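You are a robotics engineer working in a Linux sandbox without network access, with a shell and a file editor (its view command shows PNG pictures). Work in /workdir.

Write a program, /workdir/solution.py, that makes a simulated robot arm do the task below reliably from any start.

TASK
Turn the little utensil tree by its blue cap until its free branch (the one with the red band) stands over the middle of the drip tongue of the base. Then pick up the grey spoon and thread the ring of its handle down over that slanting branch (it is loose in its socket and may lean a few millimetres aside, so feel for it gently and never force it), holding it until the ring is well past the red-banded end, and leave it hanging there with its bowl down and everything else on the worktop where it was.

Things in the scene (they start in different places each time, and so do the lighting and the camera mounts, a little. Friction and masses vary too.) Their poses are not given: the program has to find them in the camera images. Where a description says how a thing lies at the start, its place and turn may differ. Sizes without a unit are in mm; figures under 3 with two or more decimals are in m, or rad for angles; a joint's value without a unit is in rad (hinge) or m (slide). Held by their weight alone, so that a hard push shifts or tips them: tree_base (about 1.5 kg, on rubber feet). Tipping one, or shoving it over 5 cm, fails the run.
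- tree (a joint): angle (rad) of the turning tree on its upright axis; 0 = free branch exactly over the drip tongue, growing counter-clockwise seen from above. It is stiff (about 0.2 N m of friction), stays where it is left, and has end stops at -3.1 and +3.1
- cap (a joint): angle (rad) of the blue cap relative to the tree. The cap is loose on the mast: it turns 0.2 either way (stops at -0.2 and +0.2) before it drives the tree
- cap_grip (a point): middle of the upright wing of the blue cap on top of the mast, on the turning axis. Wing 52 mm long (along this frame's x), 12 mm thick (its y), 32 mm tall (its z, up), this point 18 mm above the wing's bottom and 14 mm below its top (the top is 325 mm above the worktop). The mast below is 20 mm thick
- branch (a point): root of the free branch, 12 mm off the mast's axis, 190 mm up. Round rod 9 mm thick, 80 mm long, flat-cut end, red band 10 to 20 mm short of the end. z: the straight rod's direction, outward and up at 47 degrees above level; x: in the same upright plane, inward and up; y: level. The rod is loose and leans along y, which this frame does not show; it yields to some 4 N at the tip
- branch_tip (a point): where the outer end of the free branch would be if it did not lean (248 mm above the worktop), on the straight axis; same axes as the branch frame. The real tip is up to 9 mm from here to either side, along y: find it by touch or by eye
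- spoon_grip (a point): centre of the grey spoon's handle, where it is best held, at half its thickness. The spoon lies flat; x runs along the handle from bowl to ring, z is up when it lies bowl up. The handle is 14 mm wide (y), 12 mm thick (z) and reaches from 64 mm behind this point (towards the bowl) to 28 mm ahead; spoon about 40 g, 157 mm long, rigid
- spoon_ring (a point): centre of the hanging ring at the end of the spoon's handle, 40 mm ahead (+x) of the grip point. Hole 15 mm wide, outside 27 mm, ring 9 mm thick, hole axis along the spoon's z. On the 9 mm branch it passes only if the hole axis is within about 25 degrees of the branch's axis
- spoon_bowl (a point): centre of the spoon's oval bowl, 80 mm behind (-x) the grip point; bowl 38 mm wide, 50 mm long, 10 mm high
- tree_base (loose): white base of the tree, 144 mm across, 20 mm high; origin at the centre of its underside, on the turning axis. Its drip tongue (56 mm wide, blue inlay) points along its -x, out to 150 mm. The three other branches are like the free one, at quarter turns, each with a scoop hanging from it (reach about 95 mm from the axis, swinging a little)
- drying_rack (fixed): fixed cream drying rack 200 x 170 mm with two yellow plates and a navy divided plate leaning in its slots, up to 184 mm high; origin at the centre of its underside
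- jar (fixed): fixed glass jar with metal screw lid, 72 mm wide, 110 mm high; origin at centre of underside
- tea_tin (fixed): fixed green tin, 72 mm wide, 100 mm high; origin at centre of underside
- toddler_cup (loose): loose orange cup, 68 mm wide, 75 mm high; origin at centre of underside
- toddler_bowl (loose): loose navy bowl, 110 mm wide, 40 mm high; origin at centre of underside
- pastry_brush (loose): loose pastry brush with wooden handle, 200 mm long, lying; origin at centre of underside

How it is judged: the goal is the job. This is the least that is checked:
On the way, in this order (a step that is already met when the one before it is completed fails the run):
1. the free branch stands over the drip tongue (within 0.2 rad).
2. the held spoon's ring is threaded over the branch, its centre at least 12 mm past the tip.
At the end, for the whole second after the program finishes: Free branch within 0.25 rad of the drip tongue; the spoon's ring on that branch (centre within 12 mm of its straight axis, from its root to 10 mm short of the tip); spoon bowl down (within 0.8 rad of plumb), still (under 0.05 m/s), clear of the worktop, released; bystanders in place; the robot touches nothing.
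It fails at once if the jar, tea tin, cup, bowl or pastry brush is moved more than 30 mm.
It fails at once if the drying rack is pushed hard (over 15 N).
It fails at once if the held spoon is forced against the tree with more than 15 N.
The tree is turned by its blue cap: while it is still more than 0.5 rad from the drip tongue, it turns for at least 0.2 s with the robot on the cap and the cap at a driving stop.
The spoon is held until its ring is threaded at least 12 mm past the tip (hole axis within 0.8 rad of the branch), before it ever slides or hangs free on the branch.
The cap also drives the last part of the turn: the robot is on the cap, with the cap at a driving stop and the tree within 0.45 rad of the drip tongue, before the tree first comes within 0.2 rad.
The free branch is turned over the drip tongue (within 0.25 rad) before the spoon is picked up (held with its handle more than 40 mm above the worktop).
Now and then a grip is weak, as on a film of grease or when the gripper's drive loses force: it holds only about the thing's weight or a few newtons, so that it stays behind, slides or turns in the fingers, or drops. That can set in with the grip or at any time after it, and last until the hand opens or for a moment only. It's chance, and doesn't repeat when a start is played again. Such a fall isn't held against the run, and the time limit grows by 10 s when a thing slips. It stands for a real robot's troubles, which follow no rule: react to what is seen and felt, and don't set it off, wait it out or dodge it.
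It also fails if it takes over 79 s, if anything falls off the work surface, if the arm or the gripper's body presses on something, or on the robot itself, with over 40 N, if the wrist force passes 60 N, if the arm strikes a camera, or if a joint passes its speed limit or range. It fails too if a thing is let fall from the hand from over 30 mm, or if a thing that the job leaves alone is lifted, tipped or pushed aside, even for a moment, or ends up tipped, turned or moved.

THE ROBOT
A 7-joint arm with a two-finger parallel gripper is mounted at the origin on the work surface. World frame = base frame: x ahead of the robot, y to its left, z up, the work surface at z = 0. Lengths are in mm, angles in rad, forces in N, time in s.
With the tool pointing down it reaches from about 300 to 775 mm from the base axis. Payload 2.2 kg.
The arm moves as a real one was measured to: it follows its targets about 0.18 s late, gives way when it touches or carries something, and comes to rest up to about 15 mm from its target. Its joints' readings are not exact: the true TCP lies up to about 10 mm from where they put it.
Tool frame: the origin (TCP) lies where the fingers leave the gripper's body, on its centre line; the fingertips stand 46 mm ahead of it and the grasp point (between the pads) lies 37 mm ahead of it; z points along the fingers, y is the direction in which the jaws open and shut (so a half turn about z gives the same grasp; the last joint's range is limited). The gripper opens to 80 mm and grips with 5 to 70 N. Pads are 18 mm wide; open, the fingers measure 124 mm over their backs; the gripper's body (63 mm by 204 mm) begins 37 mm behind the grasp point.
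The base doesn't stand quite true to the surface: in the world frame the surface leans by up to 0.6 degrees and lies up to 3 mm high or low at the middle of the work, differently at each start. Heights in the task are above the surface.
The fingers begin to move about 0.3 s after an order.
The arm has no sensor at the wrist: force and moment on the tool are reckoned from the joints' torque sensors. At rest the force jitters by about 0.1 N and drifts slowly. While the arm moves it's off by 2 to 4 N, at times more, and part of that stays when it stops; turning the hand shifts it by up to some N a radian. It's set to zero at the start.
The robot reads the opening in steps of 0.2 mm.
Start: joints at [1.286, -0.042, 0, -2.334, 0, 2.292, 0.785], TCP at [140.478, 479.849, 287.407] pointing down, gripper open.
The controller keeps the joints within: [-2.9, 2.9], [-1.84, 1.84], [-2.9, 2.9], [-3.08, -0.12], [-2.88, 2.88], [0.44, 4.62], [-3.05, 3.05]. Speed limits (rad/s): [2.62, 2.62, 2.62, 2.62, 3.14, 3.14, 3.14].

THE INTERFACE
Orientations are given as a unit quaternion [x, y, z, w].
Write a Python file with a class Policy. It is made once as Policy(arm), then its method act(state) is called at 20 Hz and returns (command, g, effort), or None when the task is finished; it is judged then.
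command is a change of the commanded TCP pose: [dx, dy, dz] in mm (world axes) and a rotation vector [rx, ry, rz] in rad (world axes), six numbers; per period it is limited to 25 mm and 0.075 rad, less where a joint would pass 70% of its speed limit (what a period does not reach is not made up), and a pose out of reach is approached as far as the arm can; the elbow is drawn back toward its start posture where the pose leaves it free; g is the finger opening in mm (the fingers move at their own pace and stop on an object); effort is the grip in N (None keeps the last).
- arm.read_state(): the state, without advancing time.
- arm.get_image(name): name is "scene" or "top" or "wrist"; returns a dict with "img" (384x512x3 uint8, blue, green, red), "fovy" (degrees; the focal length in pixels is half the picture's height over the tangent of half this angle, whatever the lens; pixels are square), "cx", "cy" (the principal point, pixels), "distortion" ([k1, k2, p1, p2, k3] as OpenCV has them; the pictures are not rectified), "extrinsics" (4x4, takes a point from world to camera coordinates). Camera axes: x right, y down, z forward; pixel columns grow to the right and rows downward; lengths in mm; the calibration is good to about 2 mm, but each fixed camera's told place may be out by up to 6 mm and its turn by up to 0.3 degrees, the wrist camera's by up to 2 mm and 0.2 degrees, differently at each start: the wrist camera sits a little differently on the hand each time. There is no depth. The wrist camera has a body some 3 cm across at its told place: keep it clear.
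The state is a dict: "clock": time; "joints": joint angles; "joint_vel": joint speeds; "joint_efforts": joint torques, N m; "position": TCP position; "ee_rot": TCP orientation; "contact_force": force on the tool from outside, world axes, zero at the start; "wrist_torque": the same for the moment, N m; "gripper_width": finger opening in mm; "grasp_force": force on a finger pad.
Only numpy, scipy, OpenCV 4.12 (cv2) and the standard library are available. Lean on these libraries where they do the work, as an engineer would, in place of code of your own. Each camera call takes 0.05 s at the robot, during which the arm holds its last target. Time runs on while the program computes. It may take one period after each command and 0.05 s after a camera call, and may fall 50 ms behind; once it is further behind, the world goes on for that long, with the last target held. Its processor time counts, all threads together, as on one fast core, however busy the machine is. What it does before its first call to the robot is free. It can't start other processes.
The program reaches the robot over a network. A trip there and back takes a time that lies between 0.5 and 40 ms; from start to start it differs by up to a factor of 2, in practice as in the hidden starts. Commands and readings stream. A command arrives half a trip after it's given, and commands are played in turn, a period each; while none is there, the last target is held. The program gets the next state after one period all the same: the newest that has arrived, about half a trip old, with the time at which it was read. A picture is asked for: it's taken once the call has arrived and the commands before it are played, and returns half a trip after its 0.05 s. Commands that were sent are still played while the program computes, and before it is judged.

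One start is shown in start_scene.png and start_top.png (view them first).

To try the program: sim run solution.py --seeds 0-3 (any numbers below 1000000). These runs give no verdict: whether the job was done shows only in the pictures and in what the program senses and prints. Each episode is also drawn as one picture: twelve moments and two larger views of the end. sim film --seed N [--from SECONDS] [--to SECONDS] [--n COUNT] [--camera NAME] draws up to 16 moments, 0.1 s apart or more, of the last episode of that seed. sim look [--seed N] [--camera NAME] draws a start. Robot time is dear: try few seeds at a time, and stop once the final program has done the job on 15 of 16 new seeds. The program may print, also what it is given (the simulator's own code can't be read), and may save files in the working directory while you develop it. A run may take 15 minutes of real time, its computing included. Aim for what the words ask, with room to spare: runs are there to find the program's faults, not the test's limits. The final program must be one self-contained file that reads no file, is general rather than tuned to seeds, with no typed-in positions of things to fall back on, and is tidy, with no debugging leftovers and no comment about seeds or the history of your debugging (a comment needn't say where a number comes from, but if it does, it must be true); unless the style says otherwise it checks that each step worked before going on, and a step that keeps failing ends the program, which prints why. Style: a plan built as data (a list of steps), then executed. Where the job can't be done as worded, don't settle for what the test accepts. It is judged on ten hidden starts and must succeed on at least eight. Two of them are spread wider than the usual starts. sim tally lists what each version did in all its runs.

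View /workdir/start_scene.png

View /workdir/start_top.png

```bash
cd /workdir; ls -la; sim --help; sim run --help; sim look --help; sim film --help; nproc; python3 -V; pip list 2>/dev/null
```

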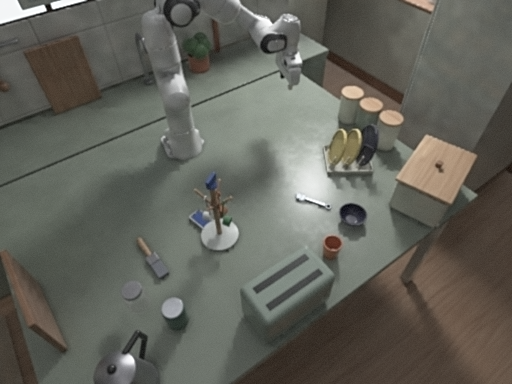

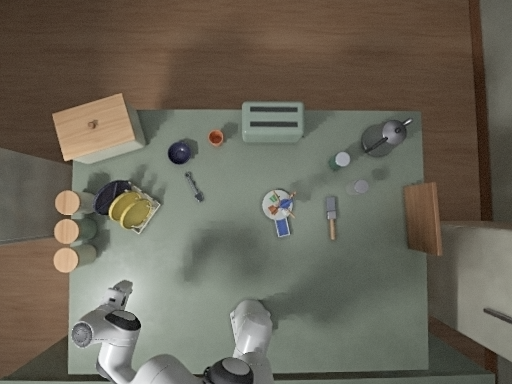

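```text
total 536
drwxr-xr-x  3 agent agent   4096 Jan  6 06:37 .
drwxr-xr-x 23 root  root    4096 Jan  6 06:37 ..
drwxr-xr-x  2 agent agent   4096 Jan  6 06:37 pics
-rw-r--r--  1 agent agent 266808 Jan  1  1970 start_scene.png
-rw-r--r--  1 agent agent 262630 Jan  1  1970 start_top.png
usage: sim [-h] {run,look,film,tally} ...

positional arguments:
  {run,look,film,tally}

options:
  -h, --help            show this help message and exit
usage: sim run [-h] [--seeds SEEDS] [--film] program

positional arguments:
  program

options:
  -h, --help     show this help message and exit
  --seeds SEEDS
  --film
usage: sim look [-h] [--seed SEED] [--camera CAMERA]

options:
  -h, --help       show this help message and exit
  --seed SEED
  --camera CAMERA
usage: sim film [-h] [--seed SEED] [--from START] [--to STOP] [--n N]
                [--camera CAMERA]

options:
  -h, --help       show this help message and exit
  --seed SEED
  --from START
  --to STOP
  --n N
  --camera CAMERA
4
Python 3.13.15
```

```bash
cd /workdir; for s in 0 1 2 3 4 5; do sim look --seed $s --camera top; done; sim look --seed 0 --camera wrist;  ls pics; python3 -c "import numpy,scipy,cv2;print(numpy.__version__,scipy.__version__,cv2.__version__)"; python3 -c "import matplotlib"; sim tally
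```

```text
picture: /workdir/pics/look_1.png
picture: /workdir/pics/look_2.png
picture: /workdir/pics/look_3.png
picture: /workdir/pics/look_4.png
picture: /workdir/pics/look_5.png
picture: /workdir/pics/look_6.png
picture: /workdir/pics/look_7.png
look_1.png
look_2.png
look_3.png
look_4.png
look_5.png
look_6.png
look_7.png
2.3.5 1.16.1 4.12.0
no runs yet
Traceback (most recent call last):
  File "<string>", line 1, in <module>
    import matplotlib
ModuleNotFoundError: No module named 'matplotlib'
```

```bash
cd /workdir; python3 -c "
import cv2,numpy as np
ims=[cv2.imread(f'pics/look_{i}.png') for i in range(1,7)]
print(ims[0].shape)
ims=[cv2.resize(i,None,fx=1.5,fy=1.5) for i in ims]
cv2.imwrite('m.png',np.vstack([np.hstack(ims[0:2]),np.hstack(ims[2:4]),np.hstack(ims[4:6])]))"
```

View /workdir/m.png

View /workdir/pics/look_7.png

```text
(384, 512, 3)
```

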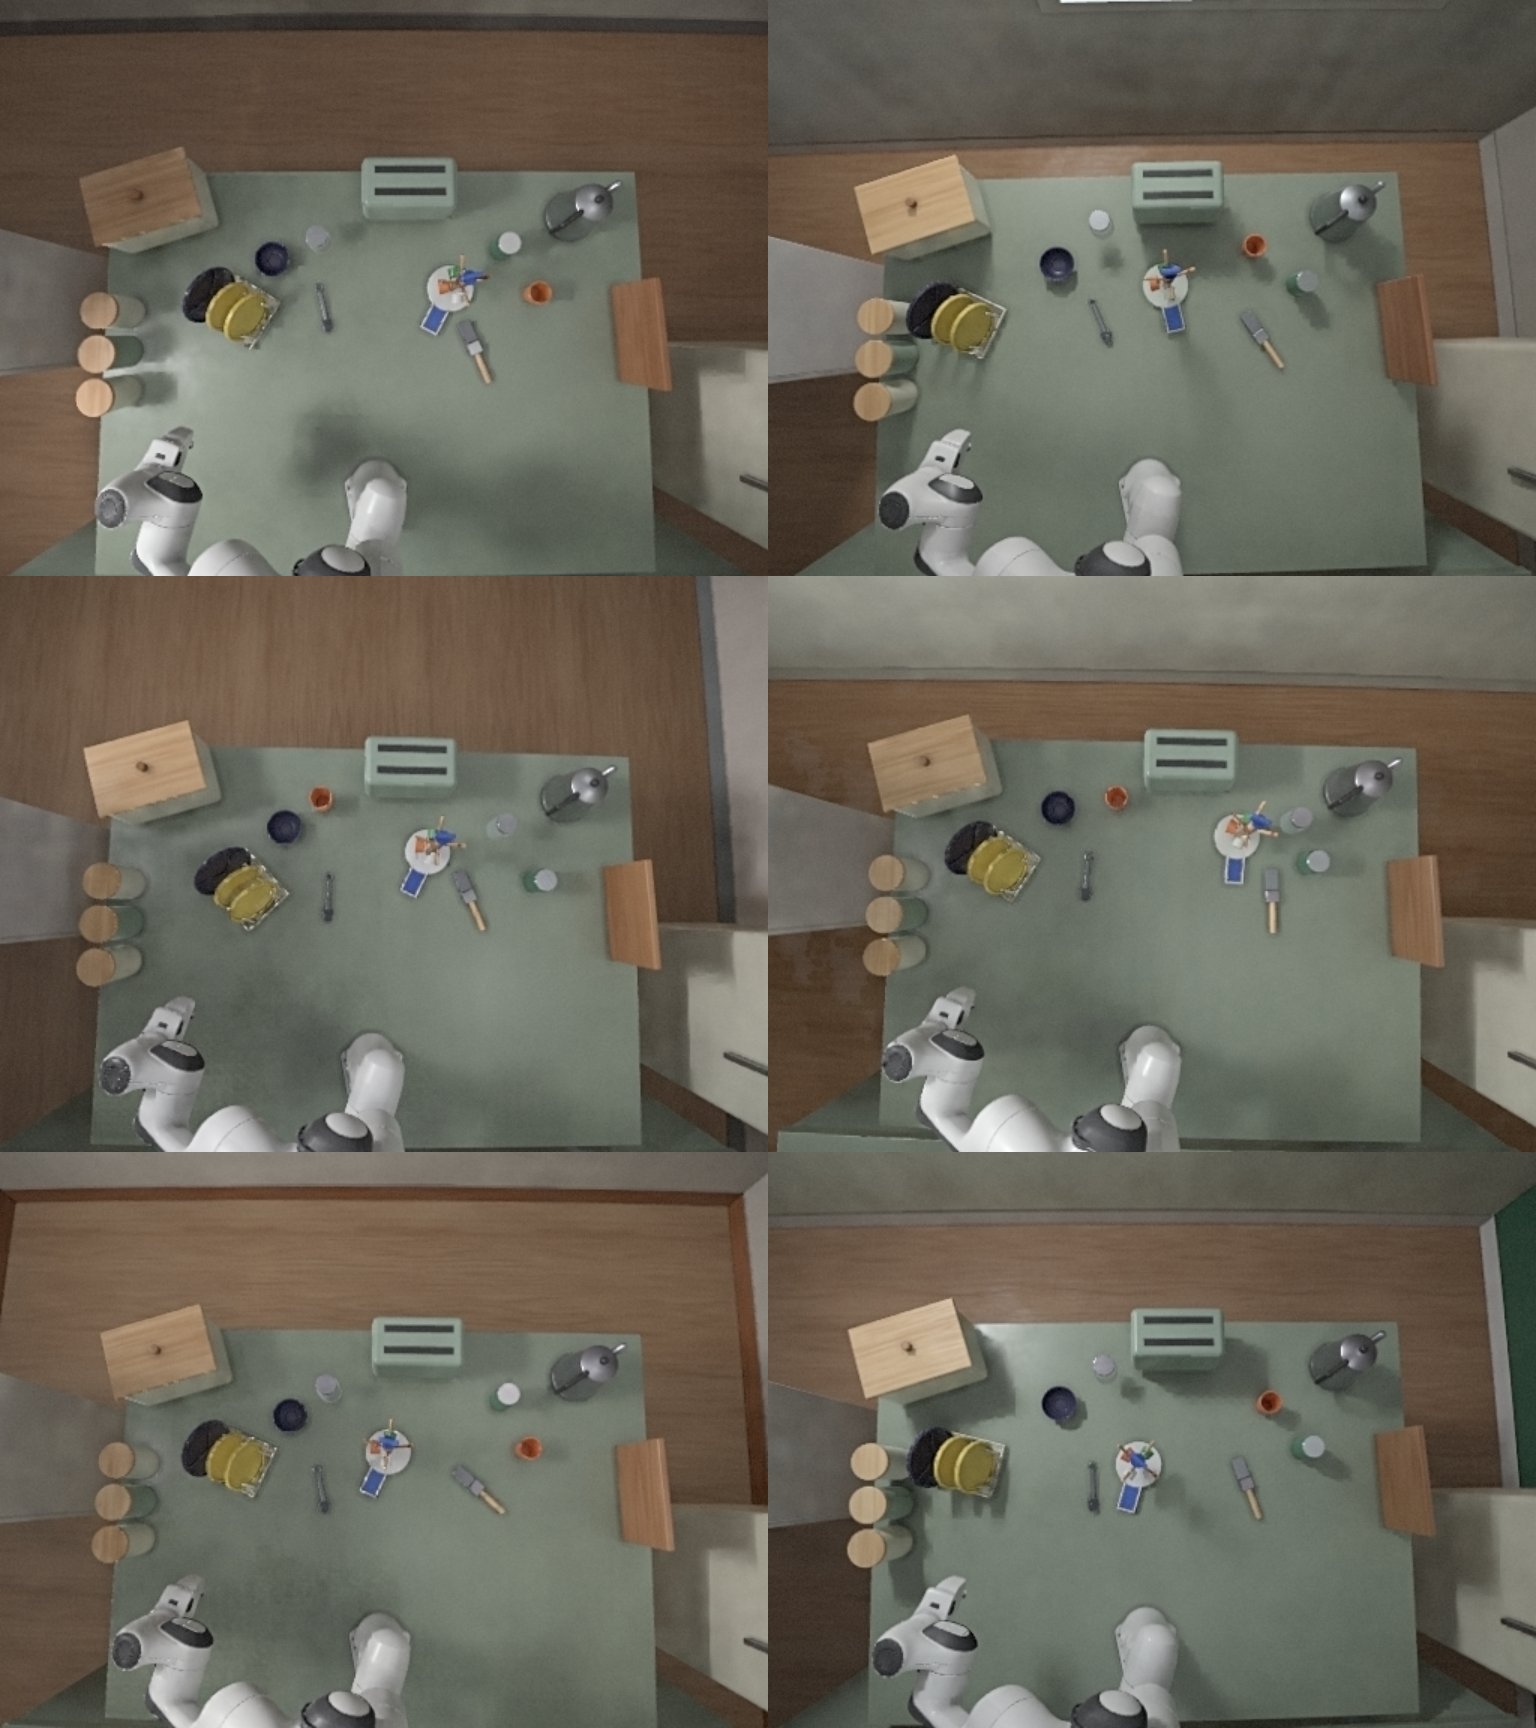

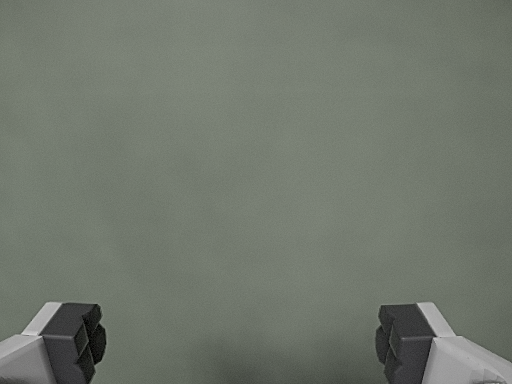

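```bash
cd /workdir; mkdir -p d; cat > p0.py <<'E'
import numpy as np, cv2, pickle, time
from scipy.spatial.transform import Rotation as Rot
np.set_printoptions(precision=3,suppress=True,linewidth=150)
class Policy:
    def __init__(s,arm):
        s.arm=arm; s.n=0
    def act(s,st):
        print(st)
        d={}
        for c in ('scene','top','wrist'):
            im=s.arm.get_image(c); d[c]=im
            print(c,{k:v for k,v in im.items() if k!='img'})
            T=np.linalg.inv(np.array(im['extrinsics'])); print(T)
        H=np.eye(4);H[:3,:3]=Rot.from_quat(st['ee_rot']).as_matrix();H[:3,3]=st['position']
        print(H);print(np.linalg.inv(H)@T)
        pickle.dump(d,open('d/start_%d.pkl'%(time.time()*1000),'wb'))
        return None
E
sim run p0.py --seeds 0-1; ls d
```

```text
seed 0: ran (1.46 s)
  peaks (forces smoothed over 0.04 s; joint_speed as a share of its limit): {'wrist_N': 0.03, 'joint_speed': 0.0}
  printed:
    {'clock': 0.0, 'joints': array([ 1.286, -0.039,  0.   , -2.335, -0.   ,  2.292,  0.785]), 'joint_vel': array([-0.003, -0.002, -0.003, -0.   ,  0.002,  0.005,  0.001]), 'joint_efforts': array([ -0.067, -27.277,  -0.083,  20.973,   0.465,   2.363,   0.011]), 'position': array([140.383, 479.558, 285.906]), 'ee_rot': array([ 0.8  ,  0.6  , -0.001,  0.001]), 'contact_force': array([0., 0., 0.]), 'wrist_torque': array([-0.002, -0.001, -0.002]), 'grasp_force': 0.0, 'gripper_width': 80.608}
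    scene {'fovy': 55.16356564085407, 'cx': 258.51638249302664, 'cy': 197.33006742670403, 'distortion': array([-0.028,  0.   ,  0.   ,  0.   ,  0.   ]), 'extrinsics': array([[   0.551,    0.834,    0.007, -308.884],
           [   0.652,   -0.425,   -0.628, -245.051],
           [  -0.521,    0.351,   -0.778, 1733.785],
           [   0.   ,    0.   ,    0.   ,    1.   ]])}
    [[   0.551    0.652   -0.521 1233.391]
     [   0.834   -0.425    0.351 -455.198]
     [   0.007   -0.628   -0.778 1197.085]
     [   0.       0.       0.       1.   ]]
    top {'fovy': 68.33176129194615, 'cx': 253.38499461683625, 'cy': 193.72614885242993, 'distortion': array([-0.025,  0.   ,  0.   ,  0.   ,  0.   ]), 'extrinsics': array([[  -0.007,   -1.   ,   -0.003,  -11.684],
           [  -0.996,    0.008,   -0.089,  587.521],
           [   0.089,    0.003,   -0.996, 1283.257],
           [   0.   ,    0.   ,    0.   ,    1.   ]])}
    [[  -0.007   -0.996    0.089  471.017]
     [  -1.       0.008    0.003  -19.773]
     [  -0.003   -0.089   -0.996 1330.345]
     [   0.       0.       0.       1.   ]]
    wrist {'fovy': 52.504746326529485, 'cx': 257.74856623937865, 'cy': 192.38024717332547, 'distortion': array([-0.128,  0.   ,  0.   ,  0.   ,  0.   ]), 'extrinsics': array([[  0.959,  -0.282,  -0.001,  -5.226],
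           [ -0.266,  -0.904,   0.333, 428.402],
           [ -0.095,  -0.32 ,  -0.943, 501.623],
           [  0.   ,   0.   ,   0.   ,   1.   ]])}
    [[  0.959  -0.266  -0.095 166.624]
     [ -0.282  -0.904  -0.32  546.325]
     [ -0.001   0.333  -0.943 330.071]
     [  0.      0.      0.      1.   ]]
    [[  0.281   0.96   -0.001 140.383]
     [  0.96   -0.281  -0.003 479.558]
     [ -0.003   0.     -1.    285.906]
     [  0.      0.      0.      1.   ]]
    [[ -0.002  -0.944  -0.33   71.307]
     [  1.     -0.001  -0.001   6.423]
     [  0.001  -0.33    0.944 -44.394]
     [  0.      0.      0.      1.   ]]
seed 1: ran (1.46 s)
  peaks (forces smoothed over 0.04 s; joint_speed as a share of its limit): {'wrist_N': 0.04, 'joint_speed': 0.0}
  printed:
    {'clock': 0.0, 'joints': array([ 1.286, -0.039,  0.   , -2.335,  0.   ,  2.292,  0.785]), 'joint_vel': array([-0.003,  0.   ,  0.004,  0.003,  0.002,  0.003,  0.001]), 'joint_efforts': array([ -0.238, -27.071,  -0.249,  21.088,   0.491,   2.386,   0.01 ]), 'position': array([140.388, 479.559, 285.891]), 'ee_rot': array([ 0.8  ,  0.6  , -0.001,  0.001]), 'contact_force': array([0., 0., 0.]), 'wrist_torque': array([ 0.002, -0.006,  0.002]), 'grasp_force': 0.0, 'gripper_width': 80.608}
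    scene {'fovy': 55.16356564085407, 'cx': 258.51638249302664, 'cy': 197.33006742670403, 'distortion': array([-0.028,  0.   ,  0.   ,  0.   ,  0.   ]), 'extrinsics': array([[   0.572,    0.821,    0.002, -329.147],
           [   0.623,   -0.433,   -0.651, -228.855],
           [  -0.533,    0.373,   -0.759, 1714.849],
           [   0.   ,    0.   ,    0.   ,    1.   ]])}
    [[   0.572    0.623   -0.533 1245.541]
     [   0.821   -0.433    0.373 -469.309]
     [   0.002   -0.651   -0.759 1153.168]
     [   0.       0.       0.       1.   ]]
    top {'fovy': 68.33176129194615, 'cx': 253.38499461683625, 'cy': 193.72614885242993, 'distortion': array([-0.025,  0.   ,  0.   ,  0.   ,  0.   ]), 'extrinsics': array([[  -0.02 ,   -1.   ,   -0.002,   10.966],
           [  -0.996,    0.02 ,   -0.09 ,  584.487],
           [   0.09 ,    0.   ,   -0.996, 1301.998],
           [   0.   ,    0.   ,    0.   ,    1.   ]])}
    [[  -0.02    -0.996    0.09   464.457]
     [  -1.       0.02     0.      -1.056]
     [  -0.002   -0.09    -0.996 1349.526]
     [   0.       0.       0.       1.   ]]
    wrist {'fovy': 52.504746326529485, 'cx': 257.74856623937865, 'cy': 192.38024717332547, 'distortion': array([-0.128,  0.   ,  0.   ,  0.   ,  0.   ]), 'extrinsics': array([[  0.959,  -0.282,  -0.001,  -5.223],
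           [ -0.266,  -0.904,   0.333, 428.403],
           [ -0.095,  -0.32 ,  -0.943, 501.623],
           [  0.   ,   0.   ,   0.   ,   1.   ]])}
    [[  0.959  -0.266  -0.095 166.621]
     [ -0.282  -0.904  -0.32  546.326]
     [ -0.001   0.333  -0.943 330.072]
     [  0.      0.      0.      1.   ]]
    [[  0.281   0.96   -0.001 140.388]
     [  0.96   -0.281  -0.003 479.559]
     [ -0.003  -0.     -1.    285.891]
     [  0.      0.      0.      1.   ]]
    [[ -0.002  -0.944  -0.33   71.307]
     [  1.     -0.001  -0.001   6.418]
     [  0.001  -0.33    0.944 -44.409]
     [  0.      0.      0.      1.   ]]
2 run
start_1799217486137.pkl
start_1799217486178.pkl
```

```bash
cd /workdir; python3 -c "
import cv2,numpy as np
ims=[cv2.imread(f'pics/look_{i}.png')[130:260,170:370] for i in range(1,7)]
ims=[cv2.resize(i,None,fx=4,fy=4,interpolation=cv2.INTER_CUBIC) for i in ims]
cv2.imwrite('m.png',np.vstack([np.hstack(ims[0:2]),np.hstack(ims[2:4]),np.hstack(ims[4:6])]))"
for s in $(seq 6 29); do sim look --seed $s --camera top >/dev/null; done
python3 -c "
import cv2,numpy as np
ims=[cv2.imread(f'pics/look_{i}.png')[110:280,120:400] for i in range(8,32)]
ims=[cv2.resize(i,None,fx=1.6,fy=1.6,interpolation=cv2.INTER_CUBIC) for i in ims]
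cv2.imwrite('m2.png',np.vstack([np.hstack(ims[4*k:4*k+4]) for k in range(6)]))"
```

View /workdir/m.png

View /workdir/m2.png

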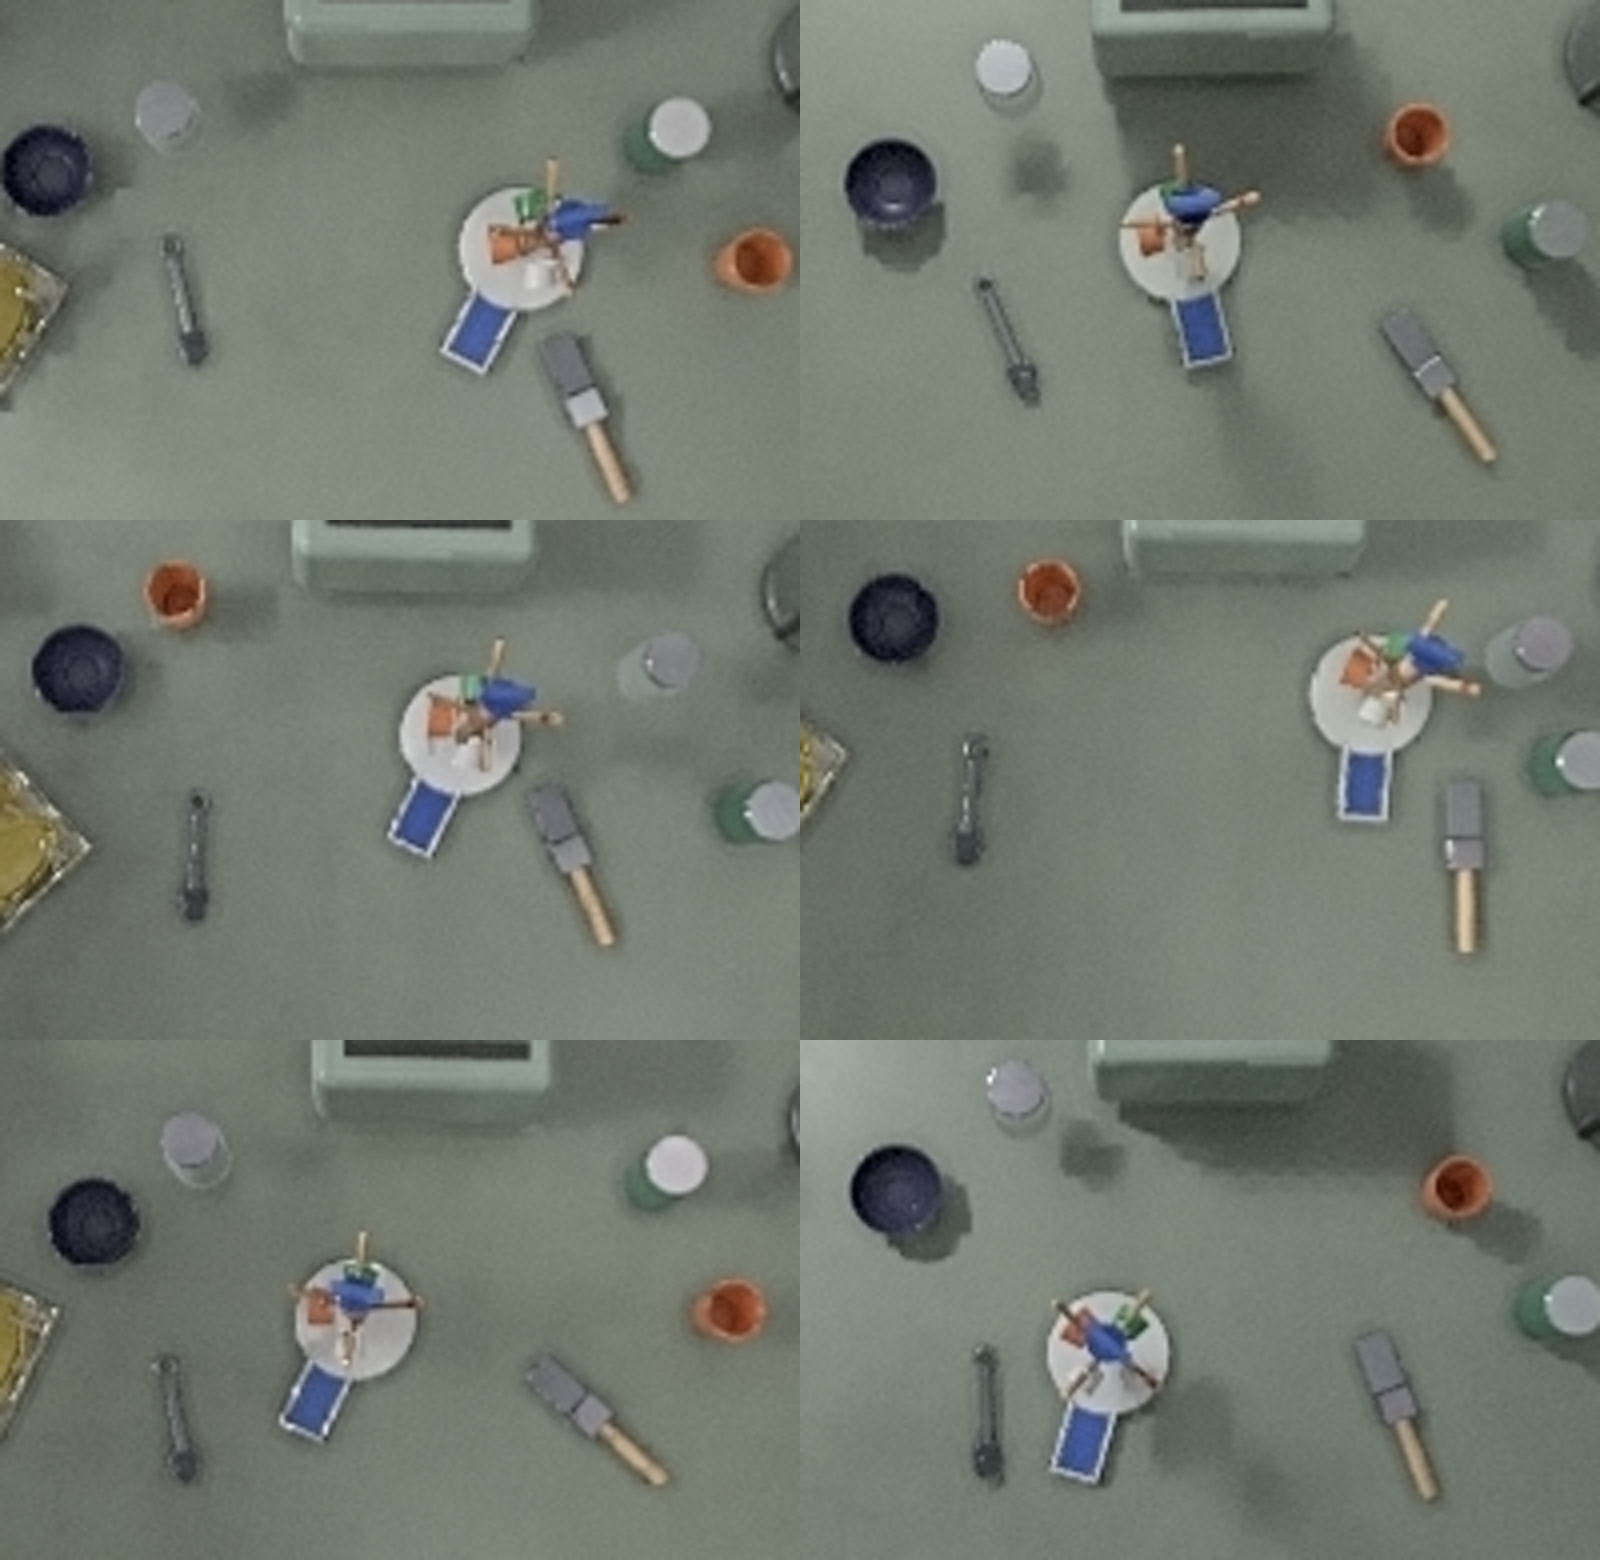

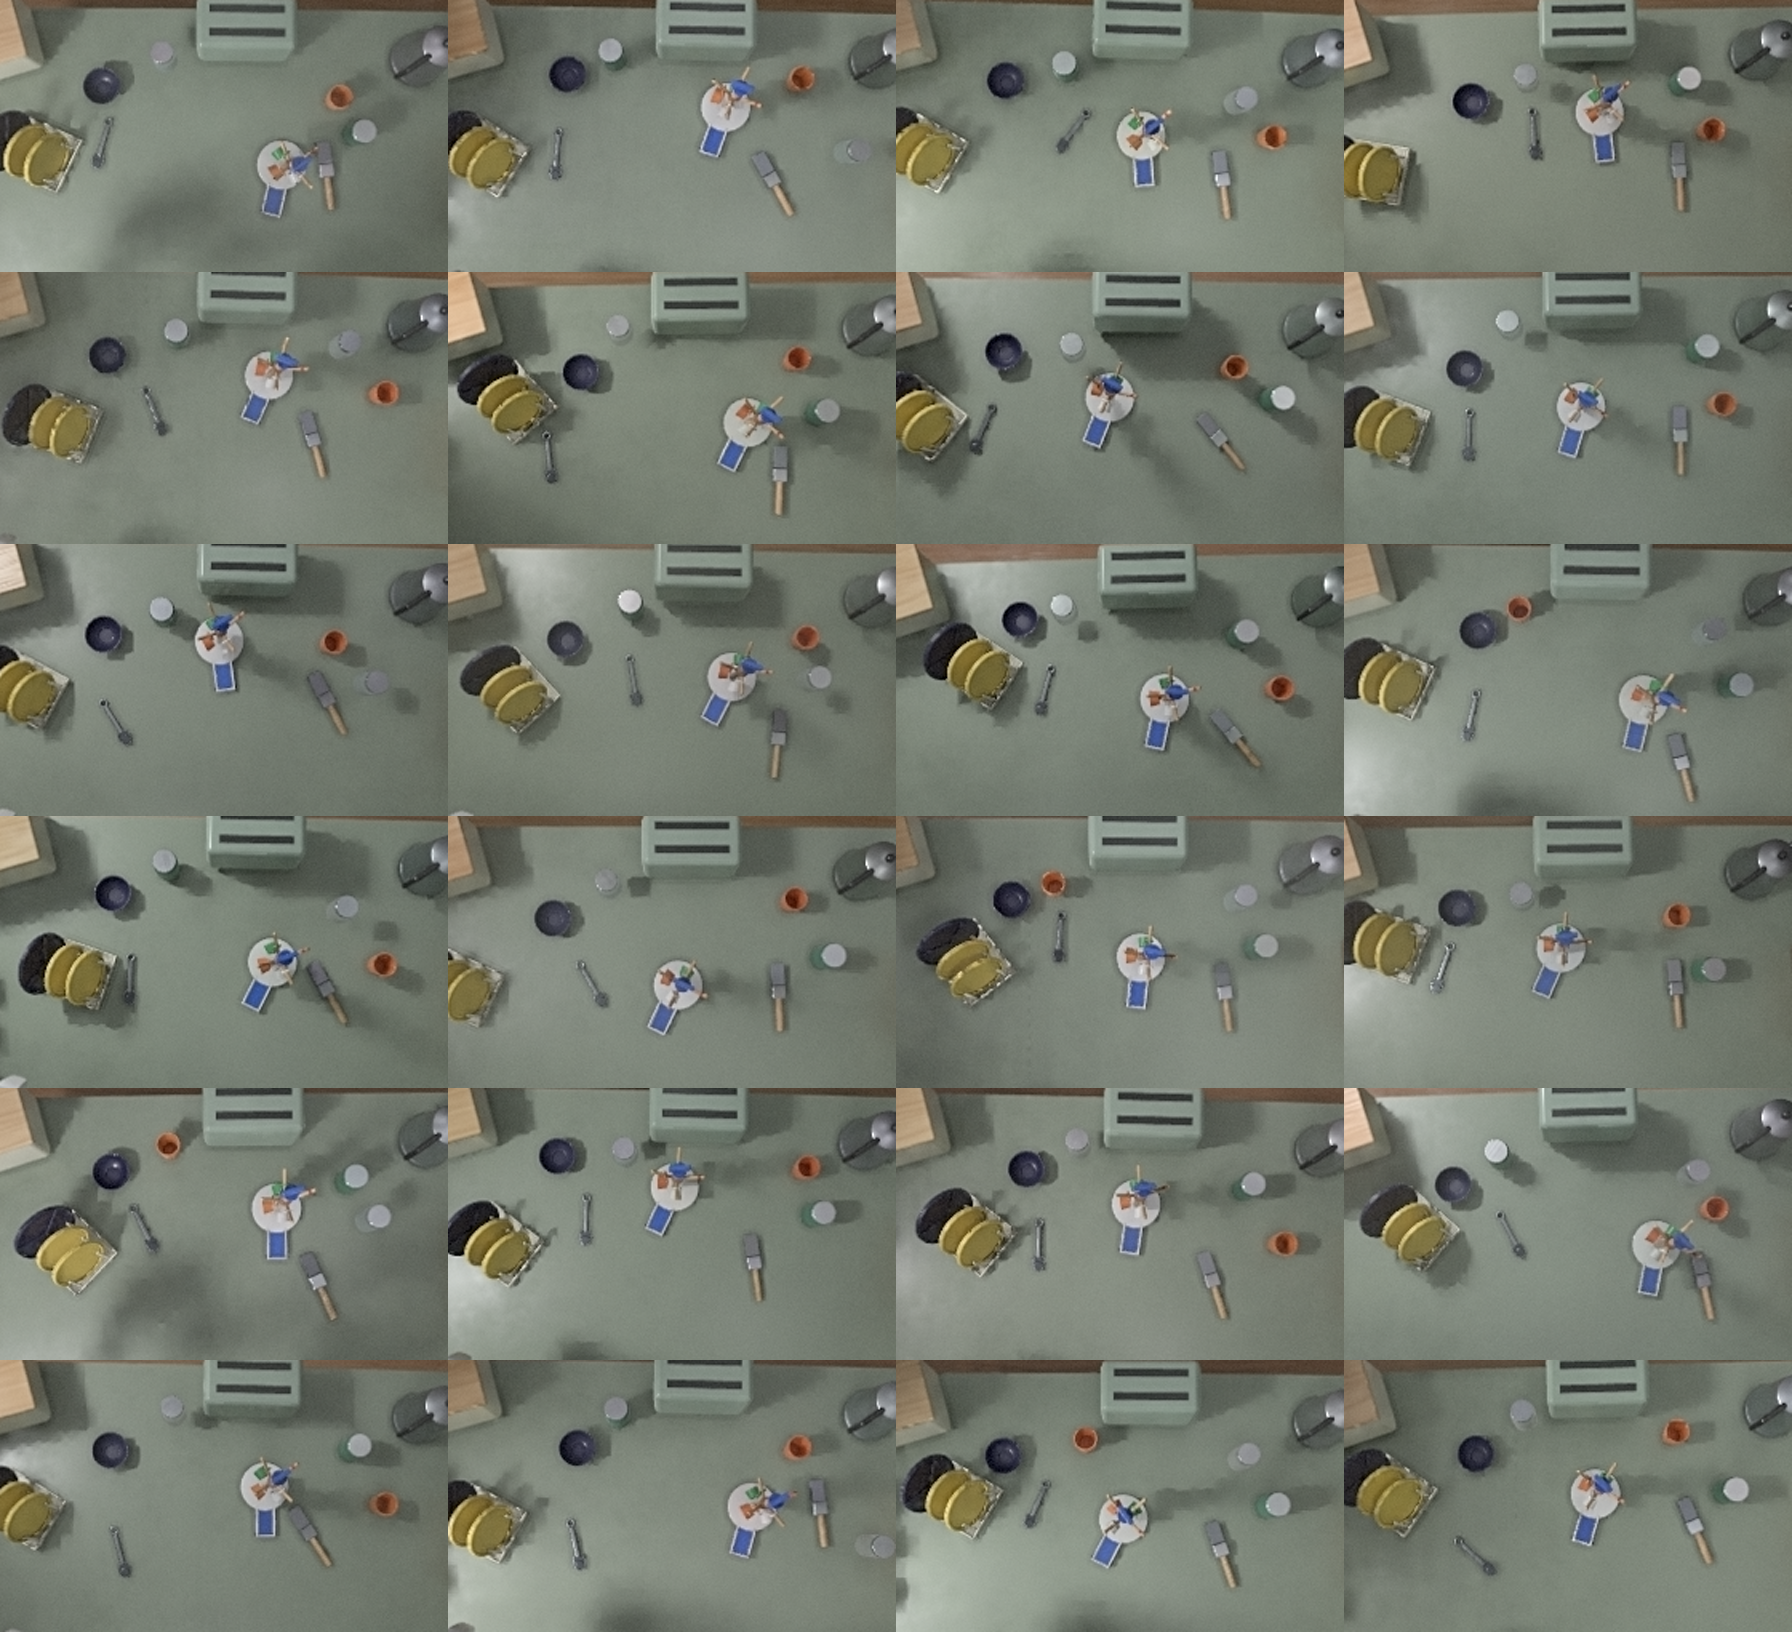

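```bash
cd /workdir; cat > lib.py <<'E'
import numpy as np, cv2, pickle, time
from scipy.spatial.transform import Rotation as Rot
np.set_printoptions(precision=3,suppress=True,linewidth=170)
class View:
    def __init__(s,d):
        s.img=d['img']; f=192/np.tan(np.radians(d['fovy'])/2); s.f=f
        s.K=np.array([[f,0,d['cx']],[0,f,d['cy']],[0,0,1.]]); s.D=np.array(d['distortion'],float)
        s.E=np.array(d['extrinsics'],float); s.T=np.linalg.inv(s.E); s.c=s.T[:3,3]
    def project(s,P):
        P=np.asarray(P,float); q=P.reshape(-1,3)@s.E[:3,:3].T+s.E[:3,3]
        n=q[:,:2]/q[:,2:]; n=n*(1+s.D[0]*(n*n).sum(1,keepdims=True))
        return (n*s.f+s.K[:2,2]).reshape(P.shape[:-1]+(2,))
    def rays(s,uv):
        n=cv2.undistortPoints(np.asarray(uv,float).reshape(-1,1,2),s.K,s.D).reshape(-1,2)
        return np.c_[n,np.ones(len(n))]@s.T[:3,:3].T
    def on_plane(s,uv,z):
        r=s.rays(uv); return s.c+r*((z-s.c[2])/r[:,2])[:,None]
def down(yaw): return Rot.from_euler('z',yaw)*Rot.from_euler('x',np.pi)
def coarse(v):
    hsv=cv2.cvtColor(v.img,cv2.COLOR_BGR2HSV)
    m=cv2.inRange(hsv,(102,110,75),(122,255,255))
    n,l,st,c=cv2.connectedComponentsWithStats(m)
    o=[i for i in np.argsort(-st[:,4])[1:] if v.on_plane(c[i],0)[0,0]<800][:2]
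    t=v.on_plane(c[o[0]],10)[0]; cap=v.on_plane(c[o[1]],305)[0]
    return t,cap
E
cat > p1b.py <<'E'
class Policy:
    def __init__(s,arm):
        s.arm=arm; s.gen=None; s.log=[]; s.ims=[]; s.g=80
    def act(s,st):
        s.st=st
        if s.gen is None:
            s.p=np.array(st['position']); s.R=Rot.from_quat(st['ee_rot']); s.gen=s.run()
        s.log.append((st,s.p.copy(),s.R.as_quat()))
        try: return next(s.gen),s.g,None
        except StopIteration:
            pickle.dump((s.log,s.ims),open('d/p1_%d.pkl'%(time.time()*1000),'wb')); return None
    def to(s,p,R):
        c=np.r_[p-s.p,(R*s.R.inv()).as_rotvec()]; s.p=p; s.R=R; return c
    def move(s,p,R,v=250,w=1.0,hold=14):
        p0,R0=s.p,s.R; rv=(R*R0.inv()).as_rotvec(); p=np.array(p,float)
        n=int(max(np.linalg.norm(p-p0)/v,np.linalg.norm(rv)/w,.3)*1.57*20)+1
        for i in range(1,n+1):
            a=.5-.5*np.cos(np.pi*i/n); yield s.to(p0+a*(p-p0),Rot.from_rotvec(a*rv)*R0)
        for i in range(hold): yield np.zeros(6)
        print('%.2f'%s.st['clock'],p,s.st['position']-p,(Rot.from_quat(s.st['ee_rot'])*R.inv()).as_rotvec(),s.st['contact_force'],s.st['joints'])
    def snap(s,c='wrist'):
        d=s.arm.get_image(c); s.ims.append((c,d,s.st)); return View(d)
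    def run(s):
        v=s.snap('top'); s.snap('scene'); t,cap=coarse(v); print(t,cap)
        u=t-cap;u[2]=0;u/=np.linalg.norm(u); yaw=np.arctan2(-u[1],-u[0])
        yield from s.move([380,250,330],down(0)); s.snap()
        yield from s.move([470,220,230],down(0)); s.snap()
        yield from s.move([400,220,430],down(0),hold=0)
        c=cap*[1,1,0]
        yield from s.move(c+[0,0,470],down(yaw)); s.snap()
        yield from s.move(c+[0,0,400],down(yaw)); s.snap()
        yield from s.move(c+[0,0,400],down(yaw+1.5)); s.snap()
        yield from s.move(c+[0,0,400],down(yaw)); s.snap()
        for k in range(6):
            yield from s.move(s.p+[1,1,-1],down(yaw),hold=2)
        zb=u*np.cos(.82)+np.array([0,0,np.sin(.82)]); xb=-u*np.sin(.82)+np.array([0,0,np.cos(.82)])
        R=Rot.from_matrix(np.c_[xb,np.cross(-zb,xb),-zb]); tip=c+66.6*u+[0,0,248.5]
        yield from s.move(tip-45*xb+(37+90)*zb,R); s.snap()
        yield from s.move(tip-45*xb+(37+35)*zb,R); s.snap(); s.snap('scene')
E
cat lib.py p1b.py > p1.py; sim run p1.py --seeds 11,21
```

```text
seed 11: ran (25.64 s)
  peaks (forces smoothed over 0.04 s; joint_speed as a share of its limit): {'wrist_N': 1.48, 'joint_speed': 0.54}
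  printed:
    [ 439.162 -197.049   10.   ] [ 533.774 -243.824  305.   ]
    2.96 [380. 250. 330.] [-1.469 -0.184 -6.761] [ 0.008 -0.002  0.019] [-1.121  1.034  1.195] [ 0.76  -0.236 -0.174 -2.445 -0.044  2.218  1.383]
    4.61 [470. 220. 230.] [-5.457 -1.425 -3.516] [-0.019  0.001 -0.01 ] [-1.856  0.522  1.141] [ 0.605  0.106 -0.162 -2.331  0.001  2.425  1.238]
    6.02 [400. 220. 430.] [  2.799   2.703 -14.88 ] [0.019 0.006 0.019] [-0.568  0.661  0.922] [ 0.577 -0.301 -0.07  -2.266 -0.002  1.97   1.276]
    9.77 [ 533.774 -243.824  470.   ] [-3.796  2.845 -4.615] [-0.016 -0.004 -0.012] [-2.457  1.585  0.961] [-0.152  0.057 -0.279 -1.744  0.003  1.809  0.825]
    11.02 [ 533.774 -243.824  400.   ] [ 0.628  0.819 -5.694] [-0.009  0.023 -0.011] [-0.807  1.807  0.91 ] [-0.245  0.108 -0.185 -1.855  0.003  1.944  0.825]
    14.18 [ 533.774 -243.824  400.   ] [ 1.301  1.981 -6.092] [ 0.005  0.017 -0.018] [-0.906 -0.356  0.165] [-0.385  0.107 -0.041 -1.855  0.003  1.944 -0.664]
    17.32 [ 533.774 -243.824  400.   ] [ 0.429  0.04  -5.821] [0.006 0.016 0.021] [-1.108  1.757  0.094] [-0.39   0.107 -0.04  -1.855  0.003  1.944  0.793]
    17.98 [ 534.774 -242.824  399.   ] [-0.519 -1.004 -4.796] [0.006 0.016 0.02 ] [-0.972  1.77  -0.095] [-0.39   0.107 -0.04  -1.855  0.003  1.945  0.794]
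    18.58 [ 535.774 -241.824  398.   ] [-0.651 -0.412 -3.762] [0.006 0.015 0.02 ] [-1.253  1.175 -0.149] [-0.39   0.107 -0.036 -1.855  0.003  1.945  0.797]
    19.18 [ 536.774 -240.824  397.   ] [-0.791  0.14  -2.662] [0.005 0.014 0.02 ] [-1.371  1.002 -0.078] [-0.39   0.107 -0.033 -1.855  0.003  1.946  0.8  ]
    19.78 [ 537.774 -239.824  396.   ] [-1.004  0.562 -1.599] [0.005 0.013 0.02 ] [-1.227  0.64  -0.093] [-0.39   0.107 -0.031 -1.855  0.003  1.947  0.803]
    20.38 [ 538.774 -238.824  395.   ] [-1.275  0.862 -0.541] [0.005 0.012 0.02 ] [-1.323  0.573 -0.475] [-0.39   0.107 -0.028 -1.855  0.003  1.948  0.805]
    20.98 [ 539.774 -237.824  394.   ] [-1.585  1.106  0.492] [0.005 0.012 0.02 ] [-1.702  0.62  -0.295] [-0.39   0.107 -0.026 -1.855  0.003  1.949  0.808]
    22.98 [ 366.91  -161.328  310.656] [ 1.932 -0.86  -4.787] [0.005 0.019 0.012] [-1.186  2.53  -1.289] [-0.505 -0.425  0.078 -2.995 -0.076  3.303  0.889]
    24.23 [ 400.546 -177.957  270.443] [-5.835  4.959 -2.018] [ 0.015  0.009 -0.004] [-3.809  2.894 -1.688] [-0.666 -0.19   0.254 -2.923 -0.033  3.475  0.889]
seed 21: ran (24.68 s)
  peaks (forces smoothed over 0.04 s; joint_speed as a share of its limit): {'wrist_N': 1.5, 'joint_speed': 0.58}
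  printed:
    [510.399  12.867  10.   ] [609.146 -32.068 305.   ]
    2.96 [380. 250. 330.] [-1.475 -0.192 -6.774] [ 0.008 -0.002  0.019] [ 0.063 -0.484 -0.259] [ 0.76  -0.236 -0.174 -2.445 -0.044  2.218  1.383]
    4.61 [470. 220. 230.] [-5.45  -1.436 -3.545] [-0.019  0.001 -0.01 ] [ 0.267 -1.075  0.664] [ 0.605  0.106 -0.162 -2.331  0.001  2.425  1.238]
    6.01 [400. 220. 430.] [  2.82    2.65  -14.939] [0.019 0.006 0.019] [ 0.904 -1.428 -0.003] [ 0.577 -0.301 -0.071 -2.266 -0.002  1.97   1.276]
    8.81 [609.146 -32.068 470.   ] [-3.928  1.371 -4.953] [-0.016 -0.008 -0.011] [-0.689 -1.586 -0.33 ] [ 0.141  0.136 -0.203 -1.644  0.013  1.786  1.161]
    10.07 [609.146 -32.068 400.   ] [ 1.002  1.295 -6.119] [-0.012  0.018 -0.009] [ 0.036 -0.836  1.499] [ 0.077  0.182 -0.135 -1.757  0.012  1.919  1.161]
    13.22 [609.146 -32.068 400.   ] [ 1.278  3.239 -6.048] [ 0.012  0.016 -0.021] [1.047 0.052 0.76 ] [-0.048  0.181 -0.002 -1.757  0.012  1.92  -0.321]
    16.37 [609.146 -32.068 400.   ] [ 1.142  0.338 -5.884] [0.005 0.016 0.02 ] [ 1.364 -0.613  0.712] [-0.01   0.181 -0.046 -1.757  0.012  1.921  1.133]
    17.02 [610.146 -31.068 399.   ] [ 0.152 -0.67  -4.874] [0.005 0.016 0.018] [ 1.146 -0.53   0.863] [-0.01   0.181 -0.046 -1.757  0.012  1.921  1.134]
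    17.62 [611.146 -30.068 398.   ] [-0.686  0.043 -3.821] [0.005 0.016 0.019] [ 1.233 -0.97   0.638] [-0.01   0.181 -0.043 -1.757  0.012  1.921  1.137]
    18.23 [612.146 -29.068 397.   ] [-1.452  0.805 -2.794] [0.005 0.015 0.019] [ 1.028 -1.514  0.532] [-0.01   0.181 -0.04  -1.757  0.012  1.922  1.14 ]
    18.82 [613.146 -28.068 396.   ] [-2.228  1.27  -1.733] [0.006 0.014 0.019] [ 1.146 -1.894  0.676] [-0.011  0.181 -0.037 -1.757  0.012  1.923  1.142]
    19.43 [614.146 -27.068 395.   ] [-3.032  1.331 -0.644] [0.006 0.013 0.019] [ 1.166 -1.941  0.809] [-0.013  0.181 -0.033 -1.757  0.012  1.924  1.144]
    20.02 [615.146 -26.068 394.   ] [-3.661  1.354 -0.147] [0.007 0.013 0.019] [ 1.308 -2.142  1.056] [-0.014  0.182 -0.03  -1.757  0.012  1.925  1.146]
    22.02 [439.719  45.03  310.656] [ 2.423  0.726 -3.477] [-0.006  0.023  0.003] [ 1.237 -0.968  1.182] [-0.351 -0.354  0.382 -2.717 -1.128  2.927  2.31 ]
    23.27 [473.872  29.489 270.443] [-7.071  0.224 -0.597] [-0.005  0.014  0.008] [ 0.496 -1.428  1.52 ] [-0.429 -0.162  0.401 -2.595 -1.544  2.926  2.655]
seed 11 drawn, picture: /workdir/pics/film_4_11.png
seed 21 drawn, picture: /workdir/pics/film_4_21.png
2 run
```

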